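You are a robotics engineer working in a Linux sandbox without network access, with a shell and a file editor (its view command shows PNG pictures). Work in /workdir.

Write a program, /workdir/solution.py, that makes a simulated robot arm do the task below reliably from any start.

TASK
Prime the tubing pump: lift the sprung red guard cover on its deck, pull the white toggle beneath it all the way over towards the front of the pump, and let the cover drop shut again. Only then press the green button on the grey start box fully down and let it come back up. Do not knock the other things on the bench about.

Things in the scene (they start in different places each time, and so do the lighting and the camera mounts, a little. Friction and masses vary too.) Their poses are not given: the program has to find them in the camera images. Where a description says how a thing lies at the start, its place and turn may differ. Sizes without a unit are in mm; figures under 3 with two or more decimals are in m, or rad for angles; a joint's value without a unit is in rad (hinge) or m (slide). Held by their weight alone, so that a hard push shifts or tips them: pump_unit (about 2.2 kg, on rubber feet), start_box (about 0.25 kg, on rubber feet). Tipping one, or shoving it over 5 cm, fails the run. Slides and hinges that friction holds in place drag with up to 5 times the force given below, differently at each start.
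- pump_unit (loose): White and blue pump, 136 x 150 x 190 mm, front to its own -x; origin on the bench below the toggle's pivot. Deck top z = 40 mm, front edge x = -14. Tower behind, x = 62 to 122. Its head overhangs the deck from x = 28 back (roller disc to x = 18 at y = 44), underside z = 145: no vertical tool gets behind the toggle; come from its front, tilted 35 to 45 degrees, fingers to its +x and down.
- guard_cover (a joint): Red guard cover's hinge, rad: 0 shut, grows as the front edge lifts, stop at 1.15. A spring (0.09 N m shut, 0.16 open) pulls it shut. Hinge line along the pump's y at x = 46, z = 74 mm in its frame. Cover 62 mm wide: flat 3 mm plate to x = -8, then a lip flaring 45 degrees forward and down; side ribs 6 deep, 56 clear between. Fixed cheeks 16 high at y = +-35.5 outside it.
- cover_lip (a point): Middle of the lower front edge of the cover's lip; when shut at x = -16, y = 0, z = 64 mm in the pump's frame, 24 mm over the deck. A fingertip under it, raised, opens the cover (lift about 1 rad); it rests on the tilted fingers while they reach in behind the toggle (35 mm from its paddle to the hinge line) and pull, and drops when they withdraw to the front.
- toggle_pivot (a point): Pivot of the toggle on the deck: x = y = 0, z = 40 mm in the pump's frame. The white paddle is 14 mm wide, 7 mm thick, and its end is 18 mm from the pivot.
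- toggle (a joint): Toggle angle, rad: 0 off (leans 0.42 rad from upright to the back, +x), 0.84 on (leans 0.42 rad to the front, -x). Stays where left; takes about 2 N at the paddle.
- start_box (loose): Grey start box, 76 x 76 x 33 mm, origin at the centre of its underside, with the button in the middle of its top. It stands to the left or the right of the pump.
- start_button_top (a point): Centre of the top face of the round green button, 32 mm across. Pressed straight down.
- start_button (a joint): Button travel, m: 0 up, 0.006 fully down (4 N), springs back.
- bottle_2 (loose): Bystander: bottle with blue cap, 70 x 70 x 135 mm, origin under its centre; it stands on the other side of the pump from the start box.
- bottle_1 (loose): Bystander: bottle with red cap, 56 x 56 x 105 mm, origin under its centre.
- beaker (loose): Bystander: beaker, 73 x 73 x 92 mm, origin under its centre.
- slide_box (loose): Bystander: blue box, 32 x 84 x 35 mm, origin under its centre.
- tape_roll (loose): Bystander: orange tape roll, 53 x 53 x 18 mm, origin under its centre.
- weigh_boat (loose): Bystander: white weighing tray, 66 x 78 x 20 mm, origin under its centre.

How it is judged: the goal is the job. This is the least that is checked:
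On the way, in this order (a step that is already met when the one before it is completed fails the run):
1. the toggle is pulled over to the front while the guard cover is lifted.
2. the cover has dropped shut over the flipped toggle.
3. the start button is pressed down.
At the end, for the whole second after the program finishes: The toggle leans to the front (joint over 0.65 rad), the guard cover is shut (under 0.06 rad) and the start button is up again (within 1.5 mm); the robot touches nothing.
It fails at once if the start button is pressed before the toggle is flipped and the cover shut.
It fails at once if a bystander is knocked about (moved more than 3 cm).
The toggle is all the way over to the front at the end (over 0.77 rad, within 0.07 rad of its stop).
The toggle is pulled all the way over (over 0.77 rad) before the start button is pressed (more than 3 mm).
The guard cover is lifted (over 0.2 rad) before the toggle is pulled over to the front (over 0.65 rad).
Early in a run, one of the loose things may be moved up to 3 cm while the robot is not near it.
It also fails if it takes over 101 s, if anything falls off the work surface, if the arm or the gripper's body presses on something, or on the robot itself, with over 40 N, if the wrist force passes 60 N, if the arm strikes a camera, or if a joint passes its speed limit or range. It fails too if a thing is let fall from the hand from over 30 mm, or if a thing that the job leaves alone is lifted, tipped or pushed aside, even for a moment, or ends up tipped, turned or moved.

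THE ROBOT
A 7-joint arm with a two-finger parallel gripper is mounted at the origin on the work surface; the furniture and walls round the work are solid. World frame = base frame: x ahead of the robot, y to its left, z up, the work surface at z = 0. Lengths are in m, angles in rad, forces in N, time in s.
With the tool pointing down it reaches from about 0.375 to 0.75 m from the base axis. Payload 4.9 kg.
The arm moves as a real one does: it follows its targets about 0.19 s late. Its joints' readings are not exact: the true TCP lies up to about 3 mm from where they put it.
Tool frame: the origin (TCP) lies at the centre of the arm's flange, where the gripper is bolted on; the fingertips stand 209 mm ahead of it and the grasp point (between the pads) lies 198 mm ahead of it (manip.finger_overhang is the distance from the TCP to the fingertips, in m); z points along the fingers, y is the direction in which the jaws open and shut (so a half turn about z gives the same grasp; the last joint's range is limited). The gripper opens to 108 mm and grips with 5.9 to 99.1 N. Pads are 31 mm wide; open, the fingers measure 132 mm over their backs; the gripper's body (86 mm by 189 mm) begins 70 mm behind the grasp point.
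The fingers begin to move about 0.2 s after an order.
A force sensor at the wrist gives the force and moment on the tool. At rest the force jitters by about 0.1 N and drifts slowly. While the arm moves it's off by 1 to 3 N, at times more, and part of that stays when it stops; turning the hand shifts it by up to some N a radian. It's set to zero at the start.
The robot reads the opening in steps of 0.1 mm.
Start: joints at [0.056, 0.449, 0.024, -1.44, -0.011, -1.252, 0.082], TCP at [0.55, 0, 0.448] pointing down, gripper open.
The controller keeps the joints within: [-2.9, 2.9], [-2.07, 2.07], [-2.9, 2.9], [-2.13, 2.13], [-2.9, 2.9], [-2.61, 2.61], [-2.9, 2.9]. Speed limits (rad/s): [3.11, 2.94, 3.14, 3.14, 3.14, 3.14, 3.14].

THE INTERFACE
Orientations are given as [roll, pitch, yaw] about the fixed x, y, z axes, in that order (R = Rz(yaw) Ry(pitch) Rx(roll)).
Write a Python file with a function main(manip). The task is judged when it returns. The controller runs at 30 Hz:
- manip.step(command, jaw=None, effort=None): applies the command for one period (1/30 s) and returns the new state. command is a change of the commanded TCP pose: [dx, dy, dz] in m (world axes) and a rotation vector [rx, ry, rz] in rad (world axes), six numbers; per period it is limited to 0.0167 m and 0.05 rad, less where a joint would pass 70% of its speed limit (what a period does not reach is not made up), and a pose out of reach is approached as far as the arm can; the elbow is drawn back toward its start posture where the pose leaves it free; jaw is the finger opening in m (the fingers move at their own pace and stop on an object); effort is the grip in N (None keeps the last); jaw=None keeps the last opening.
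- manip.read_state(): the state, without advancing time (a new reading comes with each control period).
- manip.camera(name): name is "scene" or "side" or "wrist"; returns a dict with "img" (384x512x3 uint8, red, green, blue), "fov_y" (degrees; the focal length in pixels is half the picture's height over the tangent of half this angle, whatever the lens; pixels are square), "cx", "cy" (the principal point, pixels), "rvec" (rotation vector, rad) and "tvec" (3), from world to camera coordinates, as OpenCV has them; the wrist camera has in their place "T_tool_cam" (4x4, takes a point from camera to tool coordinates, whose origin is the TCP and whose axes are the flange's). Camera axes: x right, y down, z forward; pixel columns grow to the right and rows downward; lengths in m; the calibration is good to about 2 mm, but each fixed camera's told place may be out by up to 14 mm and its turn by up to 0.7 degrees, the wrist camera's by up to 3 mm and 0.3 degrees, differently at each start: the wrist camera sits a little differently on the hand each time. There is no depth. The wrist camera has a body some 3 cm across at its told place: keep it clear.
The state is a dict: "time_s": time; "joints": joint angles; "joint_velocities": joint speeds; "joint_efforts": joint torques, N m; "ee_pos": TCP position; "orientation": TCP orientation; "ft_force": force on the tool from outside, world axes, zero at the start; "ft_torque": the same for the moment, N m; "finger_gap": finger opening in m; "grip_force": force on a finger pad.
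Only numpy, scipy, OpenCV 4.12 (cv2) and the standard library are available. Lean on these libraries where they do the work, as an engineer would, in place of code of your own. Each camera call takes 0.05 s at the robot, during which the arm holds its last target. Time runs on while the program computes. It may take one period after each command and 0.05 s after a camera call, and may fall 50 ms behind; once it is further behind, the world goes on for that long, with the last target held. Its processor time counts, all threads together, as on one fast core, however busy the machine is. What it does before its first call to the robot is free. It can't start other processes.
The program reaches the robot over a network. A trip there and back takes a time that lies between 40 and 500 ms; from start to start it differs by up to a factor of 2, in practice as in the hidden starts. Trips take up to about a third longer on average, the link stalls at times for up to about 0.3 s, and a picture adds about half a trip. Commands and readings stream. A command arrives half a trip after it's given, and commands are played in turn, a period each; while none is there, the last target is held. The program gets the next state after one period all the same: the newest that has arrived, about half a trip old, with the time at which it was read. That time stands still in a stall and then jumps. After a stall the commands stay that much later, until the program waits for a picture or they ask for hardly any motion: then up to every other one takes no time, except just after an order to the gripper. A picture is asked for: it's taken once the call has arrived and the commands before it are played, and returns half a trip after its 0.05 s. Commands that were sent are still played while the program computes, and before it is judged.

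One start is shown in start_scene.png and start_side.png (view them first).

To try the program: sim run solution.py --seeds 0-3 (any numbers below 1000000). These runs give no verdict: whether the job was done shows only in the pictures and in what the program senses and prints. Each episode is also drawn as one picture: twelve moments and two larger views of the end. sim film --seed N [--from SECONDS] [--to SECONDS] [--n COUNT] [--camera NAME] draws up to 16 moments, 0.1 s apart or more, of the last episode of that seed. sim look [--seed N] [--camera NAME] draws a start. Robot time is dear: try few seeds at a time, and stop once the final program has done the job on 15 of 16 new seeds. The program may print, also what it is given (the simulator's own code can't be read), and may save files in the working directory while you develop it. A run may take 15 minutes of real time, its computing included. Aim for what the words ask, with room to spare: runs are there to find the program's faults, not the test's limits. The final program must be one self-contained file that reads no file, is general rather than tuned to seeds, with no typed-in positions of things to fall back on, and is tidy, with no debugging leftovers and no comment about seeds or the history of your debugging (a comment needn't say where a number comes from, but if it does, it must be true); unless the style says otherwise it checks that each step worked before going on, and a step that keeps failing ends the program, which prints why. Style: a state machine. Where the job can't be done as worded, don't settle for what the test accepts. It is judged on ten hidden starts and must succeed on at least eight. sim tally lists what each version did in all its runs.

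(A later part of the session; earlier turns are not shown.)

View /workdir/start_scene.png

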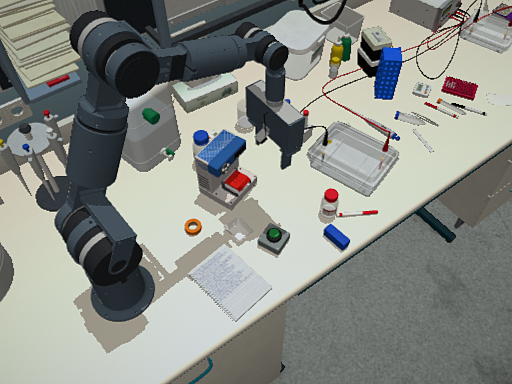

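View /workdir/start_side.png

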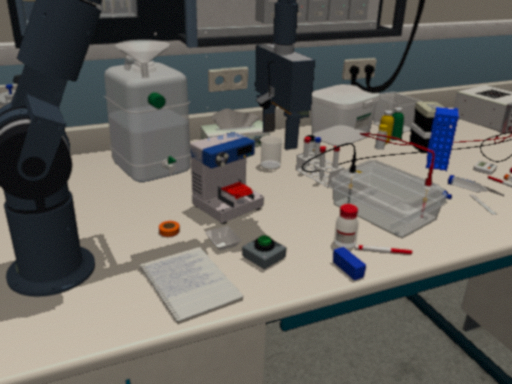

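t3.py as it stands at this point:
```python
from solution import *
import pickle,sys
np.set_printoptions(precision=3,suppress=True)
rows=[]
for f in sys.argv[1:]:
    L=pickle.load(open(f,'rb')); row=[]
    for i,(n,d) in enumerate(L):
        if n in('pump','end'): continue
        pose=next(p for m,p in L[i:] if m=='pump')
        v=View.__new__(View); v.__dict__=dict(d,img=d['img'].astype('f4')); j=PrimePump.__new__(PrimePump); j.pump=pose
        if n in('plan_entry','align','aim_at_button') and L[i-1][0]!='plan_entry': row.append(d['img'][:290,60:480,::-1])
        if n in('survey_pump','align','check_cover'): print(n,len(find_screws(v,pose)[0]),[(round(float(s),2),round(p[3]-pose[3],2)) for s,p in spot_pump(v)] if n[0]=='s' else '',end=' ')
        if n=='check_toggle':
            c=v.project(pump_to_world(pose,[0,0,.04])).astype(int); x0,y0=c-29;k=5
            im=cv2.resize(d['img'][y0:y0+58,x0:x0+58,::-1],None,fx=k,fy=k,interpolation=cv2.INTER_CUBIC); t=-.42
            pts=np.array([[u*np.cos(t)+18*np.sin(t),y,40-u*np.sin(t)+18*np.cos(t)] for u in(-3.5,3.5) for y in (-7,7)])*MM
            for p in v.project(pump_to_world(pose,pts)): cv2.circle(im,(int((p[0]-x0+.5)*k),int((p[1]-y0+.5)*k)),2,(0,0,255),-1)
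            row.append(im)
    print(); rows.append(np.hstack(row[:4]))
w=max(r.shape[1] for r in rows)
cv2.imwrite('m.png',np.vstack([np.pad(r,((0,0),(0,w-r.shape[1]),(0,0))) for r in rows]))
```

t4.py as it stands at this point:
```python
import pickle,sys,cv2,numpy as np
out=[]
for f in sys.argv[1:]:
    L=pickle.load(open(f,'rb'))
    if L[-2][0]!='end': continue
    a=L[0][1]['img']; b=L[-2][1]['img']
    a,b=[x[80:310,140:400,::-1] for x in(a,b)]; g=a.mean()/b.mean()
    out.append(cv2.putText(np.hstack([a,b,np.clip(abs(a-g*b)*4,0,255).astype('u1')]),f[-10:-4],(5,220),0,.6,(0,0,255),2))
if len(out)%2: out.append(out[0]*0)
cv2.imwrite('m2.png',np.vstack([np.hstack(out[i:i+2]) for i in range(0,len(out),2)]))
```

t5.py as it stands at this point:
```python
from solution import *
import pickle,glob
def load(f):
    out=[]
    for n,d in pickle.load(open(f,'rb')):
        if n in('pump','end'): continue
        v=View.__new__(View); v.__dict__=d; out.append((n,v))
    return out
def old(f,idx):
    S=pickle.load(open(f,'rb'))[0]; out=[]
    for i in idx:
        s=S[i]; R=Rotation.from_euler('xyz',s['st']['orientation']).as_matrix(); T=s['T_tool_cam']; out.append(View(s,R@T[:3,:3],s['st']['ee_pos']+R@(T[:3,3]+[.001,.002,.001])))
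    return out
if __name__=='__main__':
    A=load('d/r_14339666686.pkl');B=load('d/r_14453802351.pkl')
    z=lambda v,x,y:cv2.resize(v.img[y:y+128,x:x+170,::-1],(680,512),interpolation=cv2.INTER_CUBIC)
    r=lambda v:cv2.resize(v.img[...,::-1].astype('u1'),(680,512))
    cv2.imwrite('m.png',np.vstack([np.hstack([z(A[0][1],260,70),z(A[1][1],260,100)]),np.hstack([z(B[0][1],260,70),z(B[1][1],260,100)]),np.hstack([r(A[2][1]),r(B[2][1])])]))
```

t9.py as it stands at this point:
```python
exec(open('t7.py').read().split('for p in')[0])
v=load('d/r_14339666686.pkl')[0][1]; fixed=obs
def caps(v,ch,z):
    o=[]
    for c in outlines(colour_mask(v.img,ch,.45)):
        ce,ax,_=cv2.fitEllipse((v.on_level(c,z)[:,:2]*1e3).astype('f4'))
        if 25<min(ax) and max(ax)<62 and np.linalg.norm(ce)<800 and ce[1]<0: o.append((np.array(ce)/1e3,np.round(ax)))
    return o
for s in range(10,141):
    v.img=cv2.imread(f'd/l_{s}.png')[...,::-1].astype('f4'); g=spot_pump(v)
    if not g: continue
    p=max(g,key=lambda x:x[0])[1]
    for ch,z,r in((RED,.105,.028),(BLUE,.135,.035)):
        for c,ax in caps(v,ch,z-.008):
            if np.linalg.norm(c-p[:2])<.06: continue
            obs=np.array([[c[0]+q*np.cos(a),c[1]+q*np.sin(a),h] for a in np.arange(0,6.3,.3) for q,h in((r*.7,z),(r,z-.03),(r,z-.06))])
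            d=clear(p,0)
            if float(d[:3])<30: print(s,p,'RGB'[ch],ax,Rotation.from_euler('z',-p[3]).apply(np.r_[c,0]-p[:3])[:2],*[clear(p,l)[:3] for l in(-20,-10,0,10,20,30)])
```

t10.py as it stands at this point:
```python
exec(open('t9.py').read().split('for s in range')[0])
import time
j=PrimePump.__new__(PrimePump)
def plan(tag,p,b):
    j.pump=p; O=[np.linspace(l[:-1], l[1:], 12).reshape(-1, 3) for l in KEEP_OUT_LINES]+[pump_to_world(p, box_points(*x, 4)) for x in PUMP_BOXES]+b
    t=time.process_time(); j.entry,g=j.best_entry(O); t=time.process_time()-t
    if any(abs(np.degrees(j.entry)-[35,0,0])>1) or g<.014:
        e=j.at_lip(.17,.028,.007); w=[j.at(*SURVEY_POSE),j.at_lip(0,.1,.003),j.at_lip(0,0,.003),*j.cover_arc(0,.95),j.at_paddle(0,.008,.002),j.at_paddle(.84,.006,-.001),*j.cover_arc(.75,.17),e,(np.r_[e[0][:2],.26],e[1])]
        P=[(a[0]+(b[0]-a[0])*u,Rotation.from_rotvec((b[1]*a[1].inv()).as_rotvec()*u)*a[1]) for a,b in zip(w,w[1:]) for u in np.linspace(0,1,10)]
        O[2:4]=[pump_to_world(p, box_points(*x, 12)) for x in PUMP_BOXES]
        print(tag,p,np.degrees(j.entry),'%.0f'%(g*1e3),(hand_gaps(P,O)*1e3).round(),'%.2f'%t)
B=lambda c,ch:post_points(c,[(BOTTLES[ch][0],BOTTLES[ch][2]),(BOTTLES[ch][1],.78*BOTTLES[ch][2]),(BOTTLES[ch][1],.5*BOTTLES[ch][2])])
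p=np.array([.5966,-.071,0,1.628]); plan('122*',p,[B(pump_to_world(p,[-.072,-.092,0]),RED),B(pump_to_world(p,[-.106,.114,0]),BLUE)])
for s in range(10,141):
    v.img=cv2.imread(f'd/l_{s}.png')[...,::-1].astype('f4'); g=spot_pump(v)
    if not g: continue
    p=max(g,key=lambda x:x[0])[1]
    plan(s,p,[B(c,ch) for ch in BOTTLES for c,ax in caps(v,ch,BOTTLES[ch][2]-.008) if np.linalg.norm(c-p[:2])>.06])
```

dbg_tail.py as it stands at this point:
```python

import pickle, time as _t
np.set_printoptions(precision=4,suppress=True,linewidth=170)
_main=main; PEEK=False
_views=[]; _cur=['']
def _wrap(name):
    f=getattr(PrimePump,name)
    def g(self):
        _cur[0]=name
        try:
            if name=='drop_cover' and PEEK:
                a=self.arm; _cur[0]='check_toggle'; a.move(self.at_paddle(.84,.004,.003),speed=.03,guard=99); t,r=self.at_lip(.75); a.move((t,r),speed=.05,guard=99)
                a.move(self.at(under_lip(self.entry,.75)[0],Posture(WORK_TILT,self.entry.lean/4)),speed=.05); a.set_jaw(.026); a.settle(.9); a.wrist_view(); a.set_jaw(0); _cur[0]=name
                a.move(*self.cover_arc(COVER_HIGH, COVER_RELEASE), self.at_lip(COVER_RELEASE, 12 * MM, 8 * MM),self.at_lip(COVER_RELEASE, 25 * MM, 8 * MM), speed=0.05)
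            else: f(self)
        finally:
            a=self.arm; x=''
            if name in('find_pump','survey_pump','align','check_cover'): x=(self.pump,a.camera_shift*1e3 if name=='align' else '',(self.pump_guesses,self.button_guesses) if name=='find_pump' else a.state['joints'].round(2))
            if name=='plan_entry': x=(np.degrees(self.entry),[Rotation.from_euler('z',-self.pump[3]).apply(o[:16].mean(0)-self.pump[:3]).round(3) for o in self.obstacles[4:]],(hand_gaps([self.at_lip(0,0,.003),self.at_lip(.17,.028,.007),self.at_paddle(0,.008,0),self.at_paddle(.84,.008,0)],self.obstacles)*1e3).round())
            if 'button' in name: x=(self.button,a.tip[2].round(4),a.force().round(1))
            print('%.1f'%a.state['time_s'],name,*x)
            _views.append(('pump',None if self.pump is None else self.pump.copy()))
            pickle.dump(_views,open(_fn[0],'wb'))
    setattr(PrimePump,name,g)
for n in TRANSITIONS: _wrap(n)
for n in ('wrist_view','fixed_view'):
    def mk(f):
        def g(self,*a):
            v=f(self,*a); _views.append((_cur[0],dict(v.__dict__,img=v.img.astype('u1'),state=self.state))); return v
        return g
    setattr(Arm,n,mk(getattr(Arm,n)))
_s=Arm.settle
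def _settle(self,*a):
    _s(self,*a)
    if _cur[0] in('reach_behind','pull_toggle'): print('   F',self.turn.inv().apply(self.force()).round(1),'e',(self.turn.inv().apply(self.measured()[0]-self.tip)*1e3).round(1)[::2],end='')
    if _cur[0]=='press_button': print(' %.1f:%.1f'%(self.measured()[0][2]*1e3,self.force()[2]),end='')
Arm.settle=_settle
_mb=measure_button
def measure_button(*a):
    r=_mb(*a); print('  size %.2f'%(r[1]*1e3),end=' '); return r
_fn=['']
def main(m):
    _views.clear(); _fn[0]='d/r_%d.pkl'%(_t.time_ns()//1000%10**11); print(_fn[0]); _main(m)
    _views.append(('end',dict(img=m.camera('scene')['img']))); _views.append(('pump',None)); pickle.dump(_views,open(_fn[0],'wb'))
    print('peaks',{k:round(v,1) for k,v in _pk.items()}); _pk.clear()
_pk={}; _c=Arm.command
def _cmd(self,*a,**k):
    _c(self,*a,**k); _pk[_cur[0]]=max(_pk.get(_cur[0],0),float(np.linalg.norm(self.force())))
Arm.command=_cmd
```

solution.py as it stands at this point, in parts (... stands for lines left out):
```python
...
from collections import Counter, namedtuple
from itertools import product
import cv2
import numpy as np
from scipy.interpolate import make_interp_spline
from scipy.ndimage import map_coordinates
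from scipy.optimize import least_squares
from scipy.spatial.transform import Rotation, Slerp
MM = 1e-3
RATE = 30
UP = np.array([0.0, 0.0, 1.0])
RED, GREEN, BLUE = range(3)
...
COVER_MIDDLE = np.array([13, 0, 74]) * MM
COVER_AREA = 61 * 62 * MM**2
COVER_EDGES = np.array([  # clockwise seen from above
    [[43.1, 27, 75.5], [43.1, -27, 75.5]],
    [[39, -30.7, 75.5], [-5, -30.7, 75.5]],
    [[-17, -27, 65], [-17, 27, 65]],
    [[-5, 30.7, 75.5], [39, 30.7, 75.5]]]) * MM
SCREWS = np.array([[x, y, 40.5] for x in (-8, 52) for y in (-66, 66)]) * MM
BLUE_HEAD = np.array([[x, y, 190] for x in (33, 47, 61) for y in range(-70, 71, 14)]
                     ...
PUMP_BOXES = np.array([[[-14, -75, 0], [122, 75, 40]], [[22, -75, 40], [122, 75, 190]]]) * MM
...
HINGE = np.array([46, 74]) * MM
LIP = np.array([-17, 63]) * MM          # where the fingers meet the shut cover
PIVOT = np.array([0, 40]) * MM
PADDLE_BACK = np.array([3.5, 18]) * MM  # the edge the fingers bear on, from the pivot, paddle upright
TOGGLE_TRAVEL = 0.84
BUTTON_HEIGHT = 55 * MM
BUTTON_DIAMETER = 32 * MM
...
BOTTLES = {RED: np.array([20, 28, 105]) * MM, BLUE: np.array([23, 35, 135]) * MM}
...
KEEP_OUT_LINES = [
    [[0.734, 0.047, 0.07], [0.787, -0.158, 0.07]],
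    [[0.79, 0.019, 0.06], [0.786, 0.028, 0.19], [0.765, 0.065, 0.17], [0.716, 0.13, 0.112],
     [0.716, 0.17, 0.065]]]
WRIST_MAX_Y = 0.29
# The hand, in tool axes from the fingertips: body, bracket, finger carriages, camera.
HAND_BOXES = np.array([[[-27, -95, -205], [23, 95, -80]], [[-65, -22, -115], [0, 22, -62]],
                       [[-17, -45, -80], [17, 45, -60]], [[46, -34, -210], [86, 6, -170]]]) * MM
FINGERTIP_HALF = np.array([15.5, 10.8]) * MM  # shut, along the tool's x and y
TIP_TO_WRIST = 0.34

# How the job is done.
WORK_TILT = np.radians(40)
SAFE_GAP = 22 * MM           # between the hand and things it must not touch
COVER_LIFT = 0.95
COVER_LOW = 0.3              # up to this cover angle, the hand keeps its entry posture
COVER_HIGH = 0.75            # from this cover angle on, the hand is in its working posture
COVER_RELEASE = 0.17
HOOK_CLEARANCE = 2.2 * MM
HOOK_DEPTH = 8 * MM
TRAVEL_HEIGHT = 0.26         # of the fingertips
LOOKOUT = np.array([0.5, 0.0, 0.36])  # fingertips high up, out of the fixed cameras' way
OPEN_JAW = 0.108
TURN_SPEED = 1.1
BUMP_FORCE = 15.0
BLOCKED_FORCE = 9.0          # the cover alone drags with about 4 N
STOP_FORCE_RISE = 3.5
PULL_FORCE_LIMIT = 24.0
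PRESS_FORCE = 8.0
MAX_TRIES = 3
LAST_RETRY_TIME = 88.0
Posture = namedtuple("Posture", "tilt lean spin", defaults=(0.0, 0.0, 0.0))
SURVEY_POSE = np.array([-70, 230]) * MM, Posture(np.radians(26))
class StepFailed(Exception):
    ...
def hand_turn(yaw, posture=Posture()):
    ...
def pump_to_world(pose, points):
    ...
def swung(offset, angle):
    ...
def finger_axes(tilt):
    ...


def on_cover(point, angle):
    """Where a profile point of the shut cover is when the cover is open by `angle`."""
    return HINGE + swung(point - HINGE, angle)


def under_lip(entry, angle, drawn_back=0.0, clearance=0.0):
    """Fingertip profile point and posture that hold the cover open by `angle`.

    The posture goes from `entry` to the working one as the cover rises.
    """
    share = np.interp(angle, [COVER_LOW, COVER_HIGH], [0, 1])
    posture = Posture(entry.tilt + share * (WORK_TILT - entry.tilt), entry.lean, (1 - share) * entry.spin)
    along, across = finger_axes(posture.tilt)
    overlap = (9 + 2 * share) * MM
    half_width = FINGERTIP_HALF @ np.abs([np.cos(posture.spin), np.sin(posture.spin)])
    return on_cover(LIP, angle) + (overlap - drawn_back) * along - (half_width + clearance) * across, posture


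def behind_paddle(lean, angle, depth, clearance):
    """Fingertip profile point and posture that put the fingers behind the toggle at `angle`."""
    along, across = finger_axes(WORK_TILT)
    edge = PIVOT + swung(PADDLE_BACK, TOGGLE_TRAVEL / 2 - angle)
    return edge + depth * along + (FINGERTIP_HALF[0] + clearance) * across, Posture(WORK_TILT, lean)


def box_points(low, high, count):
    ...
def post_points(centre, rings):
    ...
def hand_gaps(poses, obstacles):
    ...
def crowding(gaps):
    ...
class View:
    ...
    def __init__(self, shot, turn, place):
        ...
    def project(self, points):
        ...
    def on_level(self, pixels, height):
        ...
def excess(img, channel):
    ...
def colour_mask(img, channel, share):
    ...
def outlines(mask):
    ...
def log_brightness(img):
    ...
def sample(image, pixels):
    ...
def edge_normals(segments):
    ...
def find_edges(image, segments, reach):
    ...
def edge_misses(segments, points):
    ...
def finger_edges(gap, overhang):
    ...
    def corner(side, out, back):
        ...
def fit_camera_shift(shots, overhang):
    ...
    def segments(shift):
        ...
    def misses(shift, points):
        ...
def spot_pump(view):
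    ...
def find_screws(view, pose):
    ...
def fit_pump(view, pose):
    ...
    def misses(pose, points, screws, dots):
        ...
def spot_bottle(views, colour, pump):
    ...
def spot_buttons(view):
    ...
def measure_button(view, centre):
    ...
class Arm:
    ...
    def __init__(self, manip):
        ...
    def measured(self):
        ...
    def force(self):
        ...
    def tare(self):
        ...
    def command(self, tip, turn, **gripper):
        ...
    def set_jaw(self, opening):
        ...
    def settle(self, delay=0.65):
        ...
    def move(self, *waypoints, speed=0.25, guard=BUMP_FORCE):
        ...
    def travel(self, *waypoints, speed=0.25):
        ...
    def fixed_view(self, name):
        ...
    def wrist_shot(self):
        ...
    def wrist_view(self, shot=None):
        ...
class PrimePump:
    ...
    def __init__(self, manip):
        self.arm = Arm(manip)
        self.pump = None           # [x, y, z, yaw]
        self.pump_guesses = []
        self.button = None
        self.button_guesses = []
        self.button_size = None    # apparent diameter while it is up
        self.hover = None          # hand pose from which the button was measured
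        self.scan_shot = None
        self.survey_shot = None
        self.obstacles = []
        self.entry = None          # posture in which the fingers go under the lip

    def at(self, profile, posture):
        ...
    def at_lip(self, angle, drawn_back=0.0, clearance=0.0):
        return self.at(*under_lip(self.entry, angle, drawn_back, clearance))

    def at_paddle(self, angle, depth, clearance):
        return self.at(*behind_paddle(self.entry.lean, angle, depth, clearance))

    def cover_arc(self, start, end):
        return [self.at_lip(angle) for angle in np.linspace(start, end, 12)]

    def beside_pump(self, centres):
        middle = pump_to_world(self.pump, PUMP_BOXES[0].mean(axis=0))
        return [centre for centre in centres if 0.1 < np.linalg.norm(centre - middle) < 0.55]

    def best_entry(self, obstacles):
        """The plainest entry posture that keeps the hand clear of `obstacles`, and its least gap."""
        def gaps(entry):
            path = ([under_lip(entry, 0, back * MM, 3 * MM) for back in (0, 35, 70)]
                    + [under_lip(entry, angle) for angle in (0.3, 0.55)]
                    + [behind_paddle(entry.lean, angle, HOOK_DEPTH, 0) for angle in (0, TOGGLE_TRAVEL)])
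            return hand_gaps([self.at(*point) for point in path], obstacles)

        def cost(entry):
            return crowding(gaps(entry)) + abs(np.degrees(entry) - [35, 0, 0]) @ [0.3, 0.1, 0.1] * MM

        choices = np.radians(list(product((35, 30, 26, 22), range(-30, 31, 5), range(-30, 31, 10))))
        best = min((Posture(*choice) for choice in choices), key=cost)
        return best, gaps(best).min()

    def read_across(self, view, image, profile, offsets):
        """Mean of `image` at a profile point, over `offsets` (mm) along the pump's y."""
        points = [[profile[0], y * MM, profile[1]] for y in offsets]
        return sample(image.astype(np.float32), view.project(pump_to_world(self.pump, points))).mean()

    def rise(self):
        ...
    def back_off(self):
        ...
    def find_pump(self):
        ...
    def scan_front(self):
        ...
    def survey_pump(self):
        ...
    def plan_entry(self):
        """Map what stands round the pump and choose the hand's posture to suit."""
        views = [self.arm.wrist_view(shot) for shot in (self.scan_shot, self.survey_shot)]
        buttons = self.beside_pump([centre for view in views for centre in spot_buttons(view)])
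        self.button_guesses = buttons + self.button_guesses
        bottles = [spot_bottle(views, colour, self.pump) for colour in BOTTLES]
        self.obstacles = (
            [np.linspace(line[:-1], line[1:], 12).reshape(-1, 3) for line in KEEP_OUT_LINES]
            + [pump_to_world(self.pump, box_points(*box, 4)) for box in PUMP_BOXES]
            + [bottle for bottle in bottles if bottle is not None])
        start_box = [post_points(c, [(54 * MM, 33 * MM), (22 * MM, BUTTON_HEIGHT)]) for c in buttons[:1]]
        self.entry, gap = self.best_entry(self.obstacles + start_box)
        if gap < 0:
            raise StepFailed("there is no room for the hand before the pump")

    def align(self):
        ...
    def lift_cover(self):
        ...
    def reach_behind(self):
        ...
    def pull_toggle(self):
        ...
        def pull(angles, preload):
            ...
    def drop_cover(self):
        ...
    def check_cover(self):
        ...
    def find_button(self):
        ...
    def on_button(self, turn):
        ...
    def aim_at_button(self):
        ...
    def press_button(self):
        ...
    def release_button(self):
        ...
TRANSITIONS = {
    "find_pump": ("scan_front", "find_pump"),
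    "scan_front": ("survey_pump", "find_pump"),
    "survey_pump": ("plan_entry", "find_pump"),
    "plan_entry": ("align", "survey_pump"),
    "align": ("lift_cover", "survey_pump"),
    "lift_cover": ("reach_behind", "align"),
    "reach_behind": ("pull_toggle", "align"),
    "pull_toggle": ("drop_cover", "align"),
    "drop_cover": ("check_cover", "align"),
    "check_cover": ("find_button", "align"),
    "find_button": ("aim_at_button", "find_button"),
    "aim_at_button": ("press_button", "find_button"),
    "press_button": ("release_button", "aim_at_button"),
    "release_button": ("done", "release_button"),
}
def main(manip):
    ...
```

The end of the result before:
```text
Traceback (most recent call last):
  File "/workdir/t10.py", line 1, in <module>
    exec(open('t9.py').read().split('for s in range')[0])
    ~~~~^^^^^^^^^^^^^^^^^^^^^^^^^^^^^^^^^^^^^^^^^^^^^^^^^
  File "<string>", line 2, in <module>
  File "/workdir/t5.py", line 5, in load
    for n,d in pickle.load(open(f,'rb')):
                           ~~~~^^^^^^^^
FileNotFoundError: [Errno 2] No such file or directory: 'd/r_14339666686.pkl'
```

```bash
cd /workdir; sed -i "s#d/r_14339666686#d/old/r_14339666686#" t9.py; grep -c best_entry solution.py; python3 t10.py
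```

```text
2
122* [ 0.597 -0.071  0.     1.628] [35.  0. 30.] 2 [62. 98. 48. 17.  0.  4.] 0.25
11 [ 0.46  -0.043  0.     1.204] [35. -5.  0.] 20 [162. 178.  41.  13. 148.  20.] 0.18
15 [ 0.522 -0.014  0.     1.571] [35.  0. 10.] 24 [106. 106.  48.  17.  72.  24.] 0.21
17 [ 0.474 -0.027  0.     1.414] [22.  0.  0.] 25 [151. 135.  48.  17. 140.  23.] 0.24
21 [0.58  0.118 0.    1.466] [ 35.   0. -10.] 25 [60. 39. 48. 17. 25. 80.] 0.23
39 [ 0.544 -0.019  0.     1.152] [30.  0.  0.] 25 [103. 110.  48.  17.  61.  25.] 0.26
42 [0.632 0.162 0.    2.618] [ 26. -30.   0.] 5 [29.  1. 19.  3. 87.] 0.18
50 [0.594 0.196 0.    1.99 ] [ 35.   0. -20.] 25 [ 70.  27.  48.  17. 163.] 0.24
52 [0.531 0.077 0.    1.571] [ 35.   0. -10.] 22 [105.  90.  48.  17.  21.] 0.21
53 [ 0.521 -0.051  0.     1.518] [26. 10.  0.] 24 [116. 127.  35.   9.  29.  20.] 0.25
59 [0.536 0.005 0.    1.204] [ 35. -10.   0.] 23 [121. 123.  35.   9. 100.  22.] 0.24
66 [ 0.525 -0.023  0.     1.833] [26. 10. 10.] 17 [100. 119.  35.   9.  30.  16.] 0.22
76 [ 0.482 -0.001  0.     1.361] [35. -5.  0.] 24 [138. 126.  41.  13. 111.  24.] 0.20
88 [ 0.601 -0.014  0.     1.571] [ 35. -10.   0.] 24 [67. 80. 35.  9. 23.] 0.21
93 [ 0.603 -0.061  0.     1.728] [ 35.   0. -20.] 22 [49. 93. 48. 17. 21.] 0.21
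94 [ 0.515 -0.019  0.     1.676] [26. 20.  0.] 16 [102. 116.  26.   8.  46.  15.] 0.20
95 [0.467 0.014 0.    1.204] [ 35.   0. -10.] 25 [143. 140.  48.  17. 134.  26.] 0.22
103 [0.614 0.059 0.    1.833] [35. -5.  0.] 25 [28. 35. 41. 13. 30. 86.] 0.21
110 [0.591 0.144 0.    2.356] [ 35. -10. -20.] 21 [ 42.  21.  35.   9.  71. 180.] 0.27
115 [0.606 0.162 0.    2.566] [ 26. -20.   0.] 16 [ 51.  13.  26.   8. 105.] 0.23
116 [0.602 0.155 0.    1.99 ] [ 35. -15.   0.] 20 [ 56.  19.  29.   8. 165. 119.] 0.23
122 [ 0.597 -0.051  0.     1.728] [ 35. -20.   0.] 16 [79. 97. 26.  8. 17.] 0.17
124 [0.639 0.069 0.    2.094] [ 30. -15.   0.] 20 [31. 25. 29.  8. 23. 94.] 0.18
130 [ 0.479 -0.054  0.     1.885] [35. 20.  0.] 16 [109. 159.  26.   8.  34.  18.] 0.19
140 [ 0.584 -0.037  0.     1.518] [ 35. -20.  20.] 16 [ 97. 101.  26.   8.  20.  16.] 0.19
```

```bash
cd /workdir; python3 - <<'E'
s=open('solution.py').read()
def rep(a,b):
    global s
    assert s.count(a)==1,a; s=s.replace(a,b)
def span(a,b,new):
    global s
    i=s.index(a); j=s.index(b,i); s=s[:i]+new+s[j:]
rep("def under_lip(entry, angle,","def under_lip(entry, work, angle,")
rep("from `entry` to the working one as","from `entry` to `work` as")
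rep("Posture(entry.tilt + share * (WORK_TILT - entry.tilt), entry.lean, (1 - share) * entry.spin)","Posture(*(entry + share * np.subtract(work, entry)))")
rep("def behind_paddle(lean,","def behind_paddle(work,")
rep("finger_axes(WORK_TILT)","finger_axes(work.tilt)")
rep("* across, Posture(WORK_TILT, lean)","* across, work")
rep("under_lip(self.entry, angle,","under_lip(self.entry, self.work, angle,")
rep("behind_paddle(self.entry.lean,","behind_paddle(self.work,")
rep("go under the lip\n","go under the lip\n        self.work = None           # posture in which they pull the toggle\n")
span("    def best_entry(","    def read_across(",'''    def best_posture(self, choices, path, obstacles):
        """Of `choices` (degrees), the plainest whose `path` clears `obstacles`, and its least gap."""
        ranked = []
        for choice in choices:
            posture = Posture(*np.radians(choice))
            gaps = hand_gaps([self.at(*point) for point in path(posture)], obstacles)
            oddness = np.abs(np.subtract(choice, [ENTRY_TILTS[0], 0, 0])) @ [0.3, 0.1, 0.1] * MM
            ranked.append((crowding(gaps) + oddness, posture, gaps.min()))
        return min(ranked)[1:]

    def choose_postures(self, obstacles):
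        """Set the working and entry postures; returns the least gap that they leave."""
        def pull_path(work):
            return [behind_paddle(work, angle, HOOK_DEPTH, 0) for angle in (0, TOGGLE_TRAVEL)]

        def entry_path(entry):
            return ([under_lip(entry, self.work, 0, back * MM, 3 * MM) for back in (0, 35, 70)]
                    + [under_lip(entry, self.work, angle) for angle in (0.3, 0.45, 0.6, 0.75)])

        self.work, work_gap = self.best_posture(product([WORK_TILT], LEANS, [0]), pull_path, obstacles)
        self.entry, entry_gap = self.best_posture(product(ENTRY_TILTS, LEANS, SPINS), entry_path, obstacles)
        return min(work_gap, entry_gap)

''')
rep('''        self.entry, gap = self.best_entry(self.obstacles + start_box)
        if gap < 0:''','''        if self.choose_postures(self.obstacles + start_box) < 0:''')
rep("WORK_TILT = np.radians(40)\n","WORK_TILT = 40               # degrees, as are the next three\nENTRY_TILTS = (35, 30, 26, 22)\nLEANS = range(-30, 31, 5)\nSPINS = range(-40, 41, 10)\n")
open('solution.py','w').write(s)
E
sed -i 's/j.entry,g=j.best_entry(O)/g=j.choose_postures(O)/; s/p,np.degrees(j.entry),/p,np.degrees([*j.entry,j.work.lean]),/' t10.py; sed -i 's/np.degrees(self.entry)/np.degrees([*self.entry,self.work.lean])/' dbg_tail.py; python3 t10.py
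mv d/r_* d/old; cat solution.py dbg_tail.py > dbg.py; sim run dbg.py --seeds 122,17,42,14,35,94; python3 t3.py d/r_*.pkl; python3 t4.py d/r_*.pkl
```

View /workdir/m2.png

```text
122* [ 0.597 -0.071  0.     1.628] [ 35. -10.  30.   0.] 2 [68. 98. 48. 17.  0.  4.] 0.30
11 [ 0.46  -0.043  0.     1.204] [ 35. -15.   0.   0.] 25 [151. 178.  48.  17. 144.  23.] 0.28
15 [ 0.522 -0.014  0.     1.571] [35.  0. 10.  0.] 24 [106. 106.  48.  17.  72.  24.] 0.26
17 [ 0.474 -0.027  0.     1.414] [22.  0.  0.  0.] 23 [151. 135.  48.  17. 140.  23.] 0.29
21 [0.58  0.118 0.    1.466] [ 35.   0. -10.   0.] 25 [60. 39. 48. 17. 25. 80.] 0.34
39 [ 0.544 -0.019  0.     1.152] [30.  0.  0.  0.] 25 [103. 110.  48.  17.  61.  25.] 0.32
42 [0.632 0.162 0.    2.618] [ 26. -30.   0. -15.] 5 [29.  1. 29.  8. 87.] 0.29
50 [0.594 0.196 0.    1.99 ] [ 35.   0. -20.   0.] 25 [ 70.  27.  48.  17. 163.] 0.26
52 [0.531 0.077 0.    1.571] [ 35.   0. -10.   0.] 22 [105.  90.  48.  17.  21.] 0.30
53 [ 0.521 -0.051  0.     1.518] [26. 15.  0.  0.] 21 [116. 127.  48.  17.  22.  20.] 0.32
59 [0.536 0.005 0.    1.204] [ 35. -10.   0.   0.] 23 [104. 124.  48.  17. 100.  22.] 0.29
66 [ 0.525 -0.023  0.     1.833] [26.  5. 10.  0.] 16 [112. 118.  48.  17.  33.  16.] 0.33
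76 [ 0.482 -0.001  0.     1.361] [35. -5.  0.  0.] 24 [141. 123.  48.  17. 111.  24.] 0.26
88 [ 0.601 -0.014  0.     1.571] [ 35. -10.   0. -10.] 24 [67. 80. 35.  9. 23.] 0.26
93 [ 0.603 -0.061  0.     1.728] [ 35.   0. -20.   0.] 22 [49. 93. 48. 17. 21.] 0.29
94 [ 0.515 -0.019  0.     1.676] [35. 25. 10. 10.] 16 [101. 109.  35.   9.  41.   9.] 0.31
95 [0.467 0.014 0.    1.204] [ 35.   0. -10.   0.] 25 [143. 140.  48.  17. 134.  26.] 0.34
103 [0.614 0.059 0.    1.833] [35. -5.  0.  0.] 25 [26. 30. 48. 17. 30. 86.] 0.34
110 [0.591 0.144 0.    2.356] [ 35. -15. -20.   0.] 24 [ 43.  23.  48.  17.  67. 169.] 0.26
115 [0.606 0.162 0.    2.566] [ 30. -30. -10. -10.] 19 [39. 10. 33.  9. 69.] 0.23
116 [0.602 0.155 0.    1.99 ] [ 35. -20.   0. -15.] 20 [ 57.  19.  29.   8. 165. 118.] 0.32
122 [ 0.597 -0.051  0.     1.728] [ 35. -20.   0. -20.] 16 [79. 97. 26.  8. 17.] 0.28
124 [0.639 0.069 0.    2.094] [ 30. -10.   0. -15.] 20 [28. 20. 29.  8. 23. 94.] 0.25
130 [ 0.479 -0.054  0.     1.885] [35. 20.  0. 20.] 16 [109. 159.  26.   8.  34.  18.] 0.31
140 [ 0.584 -0.037  0.     1.518] [ 26. -15.  10. -20.] 16 [ 97. 101.  26.   8.  20.  23.] 0.32
seed 122: ran (65.38 s, 0.3 s of it while the program computed)
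  peaks (forces smoothed over 0.04 s; joint_speed as a share of its limit): {'wrist_N': 13.85, 'joint_speed': 0.33}
  printed:
    d/r_16618737951.pkl
    4.2 find_pump [ 0.6073 -0.0896  0.      1.7802]  ([(np.float32(0.8499133), array([ 0.5961, -0.0661,  0.    ,  1.7279]))], [])
    9.3 scan_front
    13.1 survey_pump [ 0.5966 -0.071   0.0003  1.628 ]  [-0.53  0.83  0.37 -0.82  0.14 -1.74 -2.02]
    13.1 plan_entry [ 35. -10.  30.   0.] [array([-0.072, -0.092,  0.105]), array([-0.106,  0.114,  0.135])] [ 68. 100.  48.  25.   2.   5.]
    18.1 align [ 0.5963 -0.0723  0.0019  1.6253] [ 0.7285 -0.4013 -2.0805] [-0.66  0.83  0.31 -1.38  0.44 -1.13 -1.71]
    24.1 lift_cover
       F [-2.8  0.  -2.4] e [ 0.2 -0.1]   F [-2.7  0.3 -2.3] e [ 0.2 -0.3]   F [-2.6 -0.2 -2.2] e [ 0.2 -0.2]28.4 reach_behind
       F [0.3 0.6 3. ] e [0.7 0.4]   F [ 3.8  0.  -0.3] e [ 0.4 -0.2]   F [ 2.   1.4 -0.2] e [-0.1 -0.2]   F [-0.3  0.7  2.6] e [ 0.1 -0. ]   F [ 2.4 -0.8  3.5] e [0.7 0.1]   F [ 5.3 -1.2  5.1] e [1.5 0.5]   F [ 7.6 -1.   6.2] e [2.4 1. ]35.5 pull_toggle
    39.0 drop_cover
    41.4 check_cover [ 0.5963 -0.0725  0.0021  1.6261]  [-0.66  0.82  0.31 -1.38  0.44 -1.14 -1.7 ]
    46.5 find_button [0.5911 0.2553 0.055 ] 0.26 [0.1 0.1 0.1]
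      size 31.01 50.2 aim_at_button [0.5896 0.2557 0.055 ] 0.14 [-0.1  0.1  0.1]
     61.1:0.1 54.3:1.7 53.4:2.0 52.7:2.3 52.1:2.5 51.4:2.9 50.7:3.3 50.1:3.7 49.7:7.3 49.6:13.261.2 press_button [0.5896 0.2557 0.055 ] 0.0484 [-4.  -1.1 13.2]
      size 31.27 63.6 release_button [0.5896 0.2557 0.055 ] 0.14 [-0.4 -0.1 -0.3]
    Done: toggle at its front stop, cover shut, start button pressed and up again.
    peaks {'find_pump': 1.8, 'scan_front': 1.8, 'survey_pump': 1.8, 'align': 2.1, 'lift_cover': 6.3, 'reach_behind': 4.1, 'pull_toggle': 9.9, 'drop_cover': 10.1, 'check_cover': 0.9, 'find_button': 2.6, 'aim_at_button': 2.5, 'press_button': 13.8, 'release_button': 13.9}
seed 17: ran (57.1 s, 0.31 s of it while the program computed)
  peaks (forces smoothed over 0.04 s; joint_speed as a share of its limit): {'wrist_N': 1.49, 'joint_speed': 0.45}
  printed:
    d/r_16619632155.pkl
    4.2 find_pump [ 0.4741 -0.0227  0.      1.3614]  ([(np.float32(0.7962381), array([ 0.4567, -0.05  ,  0.    ,  1.4137]))], [array([0.4982, 0.2974, 0.055 ])])
    9.1 scan_front
    12.7 survey_pump [ 0.4722 -0.0334  0.0051  1.2745]  [-0.5   0.36  0.07 -1.64  0.44 -1.27 -1.95]
    12.7 plan_entry [ 35. -25.   0.   0.] [array([-0.023, -0.266,  0.1  ]), array([-0.179, -0.052,  0.13 ])] [146. 161.  39.  25. 143.  30.]
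    16.4 align [ 0.4715 -0.0352  0.0012  1.272 ] [-1.6737  0.4843  2.0506] [-0.6   0.51 -0.07 -2.13  1.3  -0.75 -2.89]
    22.7 lift_cover
    lift_cover failed (try 1): the cover did not come up with the fingers
    29.9 align [ 0.4717 -0.0349  0.0013  1.2726] [-1.6725  0.4861  2.1282] [-0.71  0.47  0.09 -2.11  1.17 -0.69 -2.76]
    36.6 lift_cover
    lift_cover failed (try 2): the cover did not come up with the fingers
    43.9 align [ 0.4716 -0.0349  0.0014  1.2724] [-1.6724  0.4893  2.124 ] [-0.7   0.48  0.09 -2.11  1.18 -0.69 -2.76]
    50.8 lift_cover
    lift_cover failed (try 3): the cover did not come up with the fingers
    Giving up at lift_cover: the cover did not come up with the fingers.
    peaks {'find_pump': 2.0, 'scan_front': 2.6, 'survey_pump': 2.2, 'align': 2.3, 'lift_cover': 1.5}
seed 42: ran (59.3 s, 0.26 s of it while the program computed)
  peaks (forces smoothed over 0.04 s; joint_speed as a share of its limit): {'wrist_N': 13.25, 'joint_speed': 0.39}
  printed:
    d/r_16619489419.pkl
    4.1 find_pump [0.6168 0.1451 0.     2.1468]  ([(np.float32(0.6656089), array([0.6005, 0.1052, 0.    , 2.1468]))], [array([ 0.5153, -0.1873,  0.055 ])])
    8.4 scan_front
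    11.6 survey_pump [0.6011 0.1156 0.0021 2.1089]  [-0.15  0.88  0.42 -0.72  0.1  -1.78 -1.98]
    11.6 plan_entry [ 35. -10.   0. -10.] [] [42. 24. 35. 24.]
    15.4 align [0.6022 0.1147 0.0019 2.1049] [ 0.147   1.0981 -0.0676] [-0.33  0.91  0.37 -1.2   0.32 -1.29 -2.24]
    20.1 lift_cover
       F [-2.5 -0.  -1.8] e [ 0.2 -0.3]   F [-2.8  0.1 -2.2] e [ 0.2 -0.3]   F [-2.5  0.2 -2.1] e [ 0.2 -0.2]24.4 reach_behind
       F [-1.3  0.   2.1] e [0.5 0.3]   F [ 6.5 -0.3  6.4] e [2.  0.8]   F [10.5 -0.6  0.8] e [2.9 0.2]   F [ 9.  -0.5 -2.7] e [ 1.9 -0.6]   F [ 9.2 -0.8 -2.3] e [ 1.9 -0.6]   F [11.4 -0.7 -1.7] e [ 2.8 -0.1]   F [13.5 -0.9 -0.5] e [3.7 0.3]31.8 pull_toggle
    35.3 drop_cover
    36.6 check_cover [0.6022 0.1148 0.0019 2.1054]  [-0.33  0.9   0.37 -1.2   0.33 -1.29 -2.24]
    42.5 find_button [ 0.5169 -0.178   0.055 ] 0.26 [-0.1 -0.   0.1]
      size 30.66 45.6 aim_at_button [ 0.5165 -0.1785  0.055 ] 0.14 [-0.1  0.2 -0.1]
     61.7:-0.4 54.3:1.7 53.5:2.1 52.8:2.6 52.1:2.9 51.4:3.3 50.7:3.7 50.0:3.7 49.6:8.354.5 press_button [ 0.5165 -0.1785  0.055 ] 0.0491 [-2.4  0.9  8.3]
      size 30.58 57.2 release_button [ 0.5165 -0.1785  0.055 ] 0.14 [-0.2 -0.1 -0.1]
    Done: toggle at its front stop, cover shut, start button pressed and up again.
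    peaks {'find_pump': 2.1, 'scan_front': 2.0, 'survey_pump': 1.9, 'align': 2.1, 'lift_cover': 6.2, 'reach_behind': 4.0, 'pull_toggle': 13.6, 'drop_cover': 13.8, 'check_cover': 0.8, 'find_button': 2.6, 'aim_at_button': 3.0, 'press_button': 8.8, 'release_button': 9.0}
seed 14: ran (60.78 s, 0.33 s of it while the program computed)
  peaks (forces smoothed over 0.04 s; joint_speed as a share of its limit): {'wrist_N': 12.23, 'joint_speed': 0.33}
  printed:
    d/r_16619665458.pkl
    4.2 find_pump [0.6331 0.0585 0.     2.1991]  ([], [array([0.3897, 0.2424, 0.055 ])])
    7.2 scan_front
    11.2 survey_pump [0.6531 0.0725 0.0023 2.1193]  [-0.23  1.01  0.52 -0.44 -0.04 -1.99 -2.09]
    11.2 plan_entry [ 35. -20.   0. -20.] [array([-0.235,  0.063,  0.103]), array([-0.147,  0.264,  0.133])] [29. 21. 27. 16. 56. 73.]
    14.9 align [0.6518 0.0726 0.0016 2.1169] [ 1.2531 -0.6941  0.2626] [-0.45  0.95  0.43 -1.15  0.36 -1.23 -2.32]
    19.5 lift_cover
       F [-2.6  0.8 -2.5] e [ 0.1 -0.2]   F [-2.6  0.8 -2.5] e [ 0.1 -0.2]   F [-2.6  0.6 -2.2] e [ 0.1 -0.2]23.7 reach_behind
       F [-1.9 -0.5  1.6] e [0.4 0.2]   F [ 4.6 -1.8  5.9] e [1.9 0.9]   F [ 8.  -1.2  0.7] e [2.6 0.4]   F [ 7.2 -0.7 -1.3] e [ 1.8 -0.2]   F [ 7.7 -0.9 -1.5] e [ 1.8 -0.1]   F [10.  -1.3 -1.1] e [2.7 0.3]   F [12.4 -1.5 -0.7] e [3.6 0.7]31.1 pull_toggle
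    34.6 drop_cover
    35.7 check_cover [0.6519 0.0725 0.0017 2.1155]  [-0.44  0.94  0.41 -1.15  0.38 -1.23 -2.32]
    41.2 find_button [0.393  0.2209 0.055 ] 0.26 [ 0.   0.1 -0.2]
      size 31.58 44.9 aim_at_button [0.3923 0.2211 0.055 ] 0.14 [ 0.   0.1 -0.1]
     61.1:-0.1 54.1:1.6 53.5:1.8 52.8:2.0 52.1:2.7 51.4:2.8 50.7:3.2 50.0:3.4 49.6:8.956.2 press_button [0.3923 0.2211 0.055 ] 0.0491 [-3.1 -1.1  8.9]
      size 31.54 58.8 release_button [0.3923 0.2211 0.055 ] 0.14 [-0.   0.  -0.1]
    Done: toggle at its front stop, cover shut, start button pressed and up again.
    peaks {'find_pump': 1.6, 'scan_front': 2.1, 'survey_pump': 2.0, 'align': 1.8, 'lift_cover': 6.6, 'reach_behind': 4.3, 'pull_toggle': 12.6, 'drop_cover': 12.5, 'check_cover': 0.9, 'find_button': 3.1, 'aim_at_button': 2.1, 'press_button': 9.7, 'release_button': 10.3}
seed 35: ran (56.7 s, 0.29 s of it while the program computed)
  peaks (forces smoothed over 0.04 s; joint_speed as a share of its limit): {'wrist_N': 11.4, 'joint_speed': 0.34}
  printed:
    d/r_16700018245.pkl
    4.2 find_pump [0.5069 0.0768 0.     2.042 ]  ([(np.float32(0.618143), array([0.5256, 0.088 , 0.    , 1.9373]))], [])
    7.0 scan_front
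    9.4 survey_pump [ 0.529   0.1115 -0.0007  1.8901]  [-0.28  0.59  0.25 -1.26  0.25 -1.54 -2.14]
    9.4 plan_entry [35.  0.  0.  0.] [array([-0.288, -0.074,  0.106]), array([-0.27 ,  0.12 ,  0.136])] [77. 88. 48. 25. 97. 77.]
    13.6 align [0.5281 0.1112 0.0018 1.8877] [ 1.7068 -0.6717 -2.4163] [-0.32  0.79  0.28 -1.44  0.38 -1.21 -2.17]
    18.0 lift_cover
       F [-3.1 -0.1 -1.9] e [ 0.1 -0.2]   F [-3.2 -0.  -2. ] e [ 0.1 -0.2]   F [-3.1 -0.5 -2. ] e [ 0.1 -0.2]22.3 reach_behind
       F [-0.5  0.1  4.2] e [0.6 0.5]   F [ 2.  -1.2  1.7] e [ 0.2 -0.4]   F [ 0.6 -1.1  2.7] e [ 0.  -0.1]   F [-0.4 -0.2  3.8] e [ 0.1 -0.1]   F [2.4 0.2 5.1] e [0.6 0.1]   F [4.5 0.3 6.6] e [1.5 0.5]   F [6.6 0.7 8.2] e [2.4 0.9]29.4 pull_toggle
    32.8 drop_cover
    33.8 check_cover [0.5282 0.1111 0.0019 1.8869]  [-0.32  0.78  0.28 -1.44  0.38 -1.22 -2.16]
    38.8 find_button [0.4918 0.3151 0.055 ] 0.26 [-0.  0.  0.]
      size 30.90 41.9 aim_at_button [0.4923 0.3147 0.055 ] 0.14 [-0.  -0.1  0. ]
     62.4:0.5 55.6:1.5 54.7:1.9 54.0:2.0 53.4:2.2 52.7:2.4 52.0:2.9 51.3:3.2 50.7:4.9 50.5:10.852.7 press_button [0.4923 0.3147 0.055 ] 0.0497 [-1.4 -0.3 10.8]
      size 30.88 54.9 release_button [0.4923 0.3147 0.055 ] 0.14 [ 0.1 -0.1 -0.5]
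    Done: toggle at its front stop, cover shut, start button pressed and up again.
    peaks {'find_pump': 1.8, 'scan_front': 2.2, 'survey_pump': 2.4, 'align': 1.4, 'lift_cover': 7.5, 'reach_behind': 4.5, 'pull_toggle': 10.6, 'drop_cover': 10.7, 'check_cover': 1.2, 'find_button': 2.8, 'aim_at_button': 2.7, 'press_button': 11.0, 'release_button': 11.1}
seed 94: ran (64.99 s, 0.33 s of it while the program computed)
  peaks (forces smoothed over 0.04 s; joint_speed as a share of its limit): {'wrist_N': 12.03, 'joint_speed': 0.33}
  printed:
    d/r_16715823469.pkl
    4.1 find_pump [ 0.4971 -0.0202  0.      1.6755]  ([(np.float32(0.8633714), array([ 0.4878, -0.0218,  0.    ,  1.6232]))], [array([0.5535, 0.3805, 0.055 ])])
    9.6 scan_front
    13.4 survey_pump [ 0.4942 -0.0311  0.0015  1.5312]  [-0.49  0.51  0.18 -1.41  0.33 -1.43 -2.08]
    13.4 plan_entry [30. 30.  0. 20.] [array([-0.099, -0.223,  0.104]), array([-0.148,  0.03 ,  0.134])] [129. 125.  27.  16.  38.   9.]
    18.4 align [ 0.4949 -0.0312  0.0007  1.5341] [ 0.3354  0.3856 -1.2745] [-0.43  0.97  0.28 -1.14  0.13 -1.68 -1.89]
    23.2 lift_cover
       F [-3.1 -1.1 -2. ] e [ 0.3 -0.3]   F [-3.1 -1.1 -2.4] e [ 0.2 -0.3]   F [-3.1 -1.1 -1.9] e [ 0.2 -0.3]27.5 reach_behind
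       F [-1.   1.   2.6] e [0.5 0.6]   F [1.1 0.1 2.8] e [ 0.2 -0.1]   F [-0.1  0.6  3.5] e [ 0.4 -0.4]   F [0.8 2.2 2.3] e [0.2 0. ]   F [4.4 3.8 4.8] e [0.8 0.2]33.0 pull_toggle
    36.2 drop_cover
    37.6 check_cover [ 0.4949 -0.0311  0.0006  1.5329]  [-0.43  0.97  0.29 -1.13  0.12 -1.69 -1.89]
    43.9 find_button [0.5664 0.3703 0.055 ] 0.26 [-0.3  0.  -0.1]
      size 31.22 48.0 aim_at_button [0.566  0.3697 0.055 ] 0.14 [0.  0.2 0. ]
     65.6:-0.1 58.9:1.2 57.9:2.0 57.3:2.3 56.6:2.3 56.0:2.6 55.2:2.7 54.5:3.1 53.8:3.7 53.4:7.3 53.2:11.760.1 press_button [0.566  0.3697 0.055 ] 0.0522 [-1.1 -0.9 11.7]
      size 31.27 62.9 release_button [0.566  0.3697 0.055 ] 0.14 [-0.3  0.1 -0.4]
    Done: toggle at its front stop, cover shut, start button pressed and up again.
    peaks {'find_pump': 2.1, 'scan_front': 1.7, 'survey_pump': 2.4, 'align': 2.1, 'lift_cover': 7.2, 'reach_behind': 4.4, 'pull_toggle': 7.8, 'drop_cover': 7.7, 'check_cover': 0.9, 'find_button': 2.6, 'aim_at_button': 2.0, 'press_button': 11.8, 'release_button': 12.0}
seed 14 drawn, picture: /workdir/pics/film_27_14.png
seed 17 drawn, picture: /workdir/pics/film_27_17.png
seed 35 drawn, picture: /workdir/pics/film_27_35.png
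seed 42 drawn, picture: /workdir/pics/film_27_42.png
seed 94 drawn, picture: /workdir/pics/film_27_94.png
seed 122 drawn, picture: /workdir/pics/film_27_122.png
6 run
survey_pump 4 [(0.95, np.float64(-0.0))] align 4  check_cover 4  
survey_pump 3 [(0.86, np.float64(-0.01))] align 4  check_cover 4  
survey_pump 4 [(0.93, np.float64(-0.02))] align 4  align 4  align 4  
survey_pump 4 [(0.93, np.float64(0.03))] align 4  check_cover 4  
survey_pump 3 [(0.94, np.float64(0.05))] align 4  check_cover 4  
survey_pump 4 [(0.95, np.float64(-0.01))] align 4  check_cover 4
```

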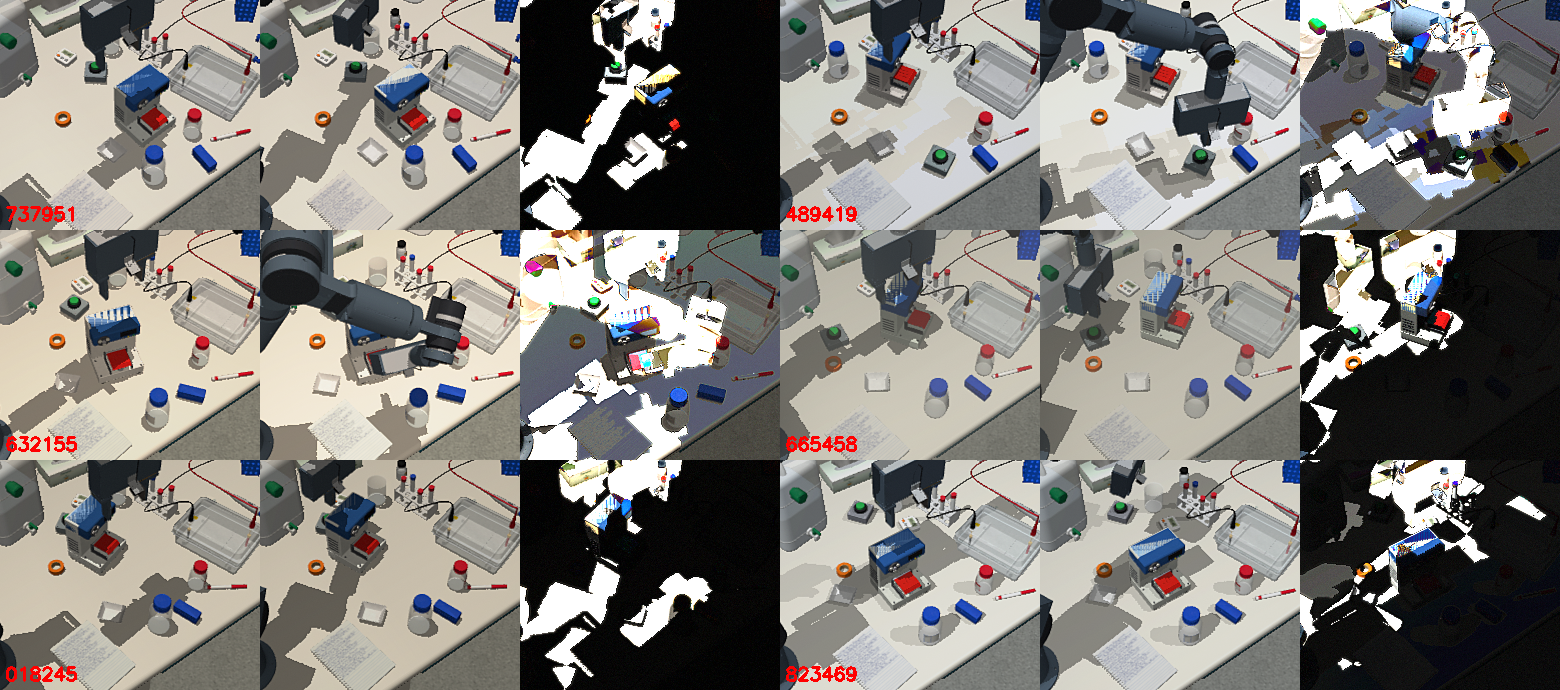

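```bash
cd /workdir; cat > t11.py <<'E'
from t5 import *
import time
np.set_printoptions(precision=4,suppress=True,linewidth=160)
D=[(n,v.state) for f in glob.glob('d/r_*')+glob.glob('d/old/r_*') for n,v in load(f)]
def fk(q,L,sg):
    R=np.eye(3); p=np.zeros(3)
    for i in range(7):
        R=R@cv2.Rodrigues(np.eye(3)[2-i%2]*q[i]*sg[i])[0]
        if i%2==0: p=p+R[:,2]*L[i//2]
    return p,R
best=[]
for sg in product((1,-1),repeat=7):
    M=np.array([fk(s['joints'],[0]*4,sg)[1].T@Rotation.from_euler('xyz',s['orientation']).as_matrix() for _,s in D[::15]]); best.append((M.std(0).sum(),sg,M.mean(0)))
e,sg,M=min(best,key=lambda b:b[0]); print(e,sg,M)
f=least_squares(lambda L:np.ravel([fk(s['joints'],L,sg)[0]-s['ee_pos'] for _,s in D]),[.3,.3,.3,.1]); print(f.x,abs(f.fun).max()); L=f.x
q0=np.array([0.056, 0.449, 0.024, -1.44, -0.011, -1.252, 0.082])
for n,s in D:
    if n=='align':
        R=Rotation.from_euler('xyz',s['orientation']).as_matrix(); t=time.process_time()
        def r(q): p,Q=fk(q,L,sg); return np.r_[p-s['ee_pos'],.3*(Q@M-R).ravel(),.005*(q-q0)]
        q=least_squares(r,q0,method='lm',ftol=1e-4).x; print(s['joints'].round(2),(q-s['joints']).round(2),round(time.process_time()-t,3))
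E
python3 t11.py
```

```text
1.737757960415618e-15 (1, 1, 1, -1, 1, -1, 1) [[-1. -0.  0.]
 [ 0. -1.  0.]
 [ 0.  0.  1.]]
[0.2088 0.4709 0.3601 0.0891] 0.04897493497651598
[-0.6   0.51 -0.07 -2.13  1.3  -0.75 -2.89] [ 0.03 -0.07  0.08 -0.1  -3.06  1.42  3.12] 0.019
[-0.71  0.47  0.09 -2.11  1.17 -0.69 -2.76] [-0.69  0.35  1.16 -0.07 -1.8   0.41  1.76] 0.008
[-0.7   0.48  0.09 -2.11  1.18 -0.69 -2.76] [-0.69  0.34  1.16 -0.07 -1.81  0.42  1.77] 0.008
[-0.43  0.97  0.28 -1.14  0.13 -1.68 -1.89] [-0.19  0.01  0.32 -0.11 -0.2   0.06  0.14] 0.005
[-0.45  0.95  0.43 -1.15  0.36 -1.23 -2.32] [-0.16  0.15  0.46 -0.   -0.44  0.07  0.27] 0.006
[-0.33  0.91  0.37 -1.2   0.32 -1.29 -2.24] [-0.2   0.14  0.48 -0.03 -0.42  0.07  0.27] 0.006
[-0.32  0.79  0.28 -1.44  0.38 -1.21 -2.17] [-0.32  0.16  0.62 -0.05 -0.49  0.09  0.39] 0.006
[-0.66  0.83  0.31 -1.38  0.44 -1.13 -1.71] [-0.19  0.09  0.39 -0.03 -0.33  0.1   0.23] 0.006
[-0.35  0.91  0.23 -1.17  0.1  -1.55 -1.72] [-0.18  0.    0.28 -0.08 -0.19  0.03  0.12] 0.005
[-0.64  0.68  0.2  -1.68  0.49 -1.1  -2.26] [-0.46  0.19  0.77 -0.07 -0.59  0.14  0.54] 0.008
[-0.54  0.65  0.23 -1.73  0.66 -0.83 -1.95] [-0.42  0.22  0.74 -0.03 -0.81  0.17  0.69] 0.006
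[-0.42  0.9   0.31 -1.22  0.2  -1.48 -2.37] [-0.25  0.09  0.49 -0.07 -0.35  0.05  0.25] 0.007
[-0.29  0.64  0.2  -1.76  0.6  -0.96 -2.15] [-0.51  0.25  0.87 -0.06 -0.8   0.17  0.72] 0.007
[-0.68  0.55  0.07 -1.98  0.86 -0.79 -2.2 ] [-0.66  0.27  1.06 -0.08 -1.14  0.29  1.09] 0.007
[-0.66  0.72  0.27 -1.6   0.6  -0.87 -1.87] [-0.33  0.18  0.62 -0.01 -0.66  0.14  0.52] 0.007
[-0.6   0.85  0.31 -1.31  0.31 -1.32 -2.19] [-0.24  0.1   0.48 -0.05 -0.36  0.08  0.27] 0.006
[-0.37  1.02  0.4  -0.96  0.18 -1.54 -2.15] [-0.12  0.06  0.3  -0.05 -0.24  0.06  0.13] 0.006
[-0.38  1.01  0.4  -0.97  0.18 -1.53 -2.15] [-0.12  0.06  0.3  -0.05 -0.24  0.05  0.13] 0.006
[-0.38  1.01  0.4  -0.97  0.18 -1.53 -2.15] [-0.12  0.06  0.3  -0.05 -0.24  0.05  0.13] 0.005
[-0.32  0.79  0.28 -1.44  0.38 -1.21 -2.17] [-0.32  0.16  0.62 -0.05 -0.5   0.09  0.39] 0.006
[-0.29  0.98  0.38 -1.03  0.18 -1.53 -2.21] [-0.16  0.07  0.36 -0.06 -0.28  0.05  0.17] 0.006
[-0.39  0.88  0.39 -1.31  0.44 -1.11 -2.34] [-0.24  0.2   0.59 -0.01 -0.6   0.09  0.41] 0.007
[-0.1   1.    0.36 -1.    0.12 -1.62 -2.38] [-0.19  0.07  0.41 -0.08 -0.3   0.04  0.19] 0.007
[-0.3   0.64  0.21 -1.77  0.6  -0.96 -2.15] [-0.51  0.26  0.87 -0.05 -0.8   0.16  0.72] 0.007
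[-0.3   0.64  0.21 -1.77  0.6  -0.95 -2.15] [-0.5   0.25  0.86 -0.05 -0.8   0.16  0.72] 0.007
[-0.3   0.64  0.21 -1.77  0.6  -0.95 -2.15] [-0.5   0.26  0.87 -0.05 -0.8   0.16  0.72] 0.008
```

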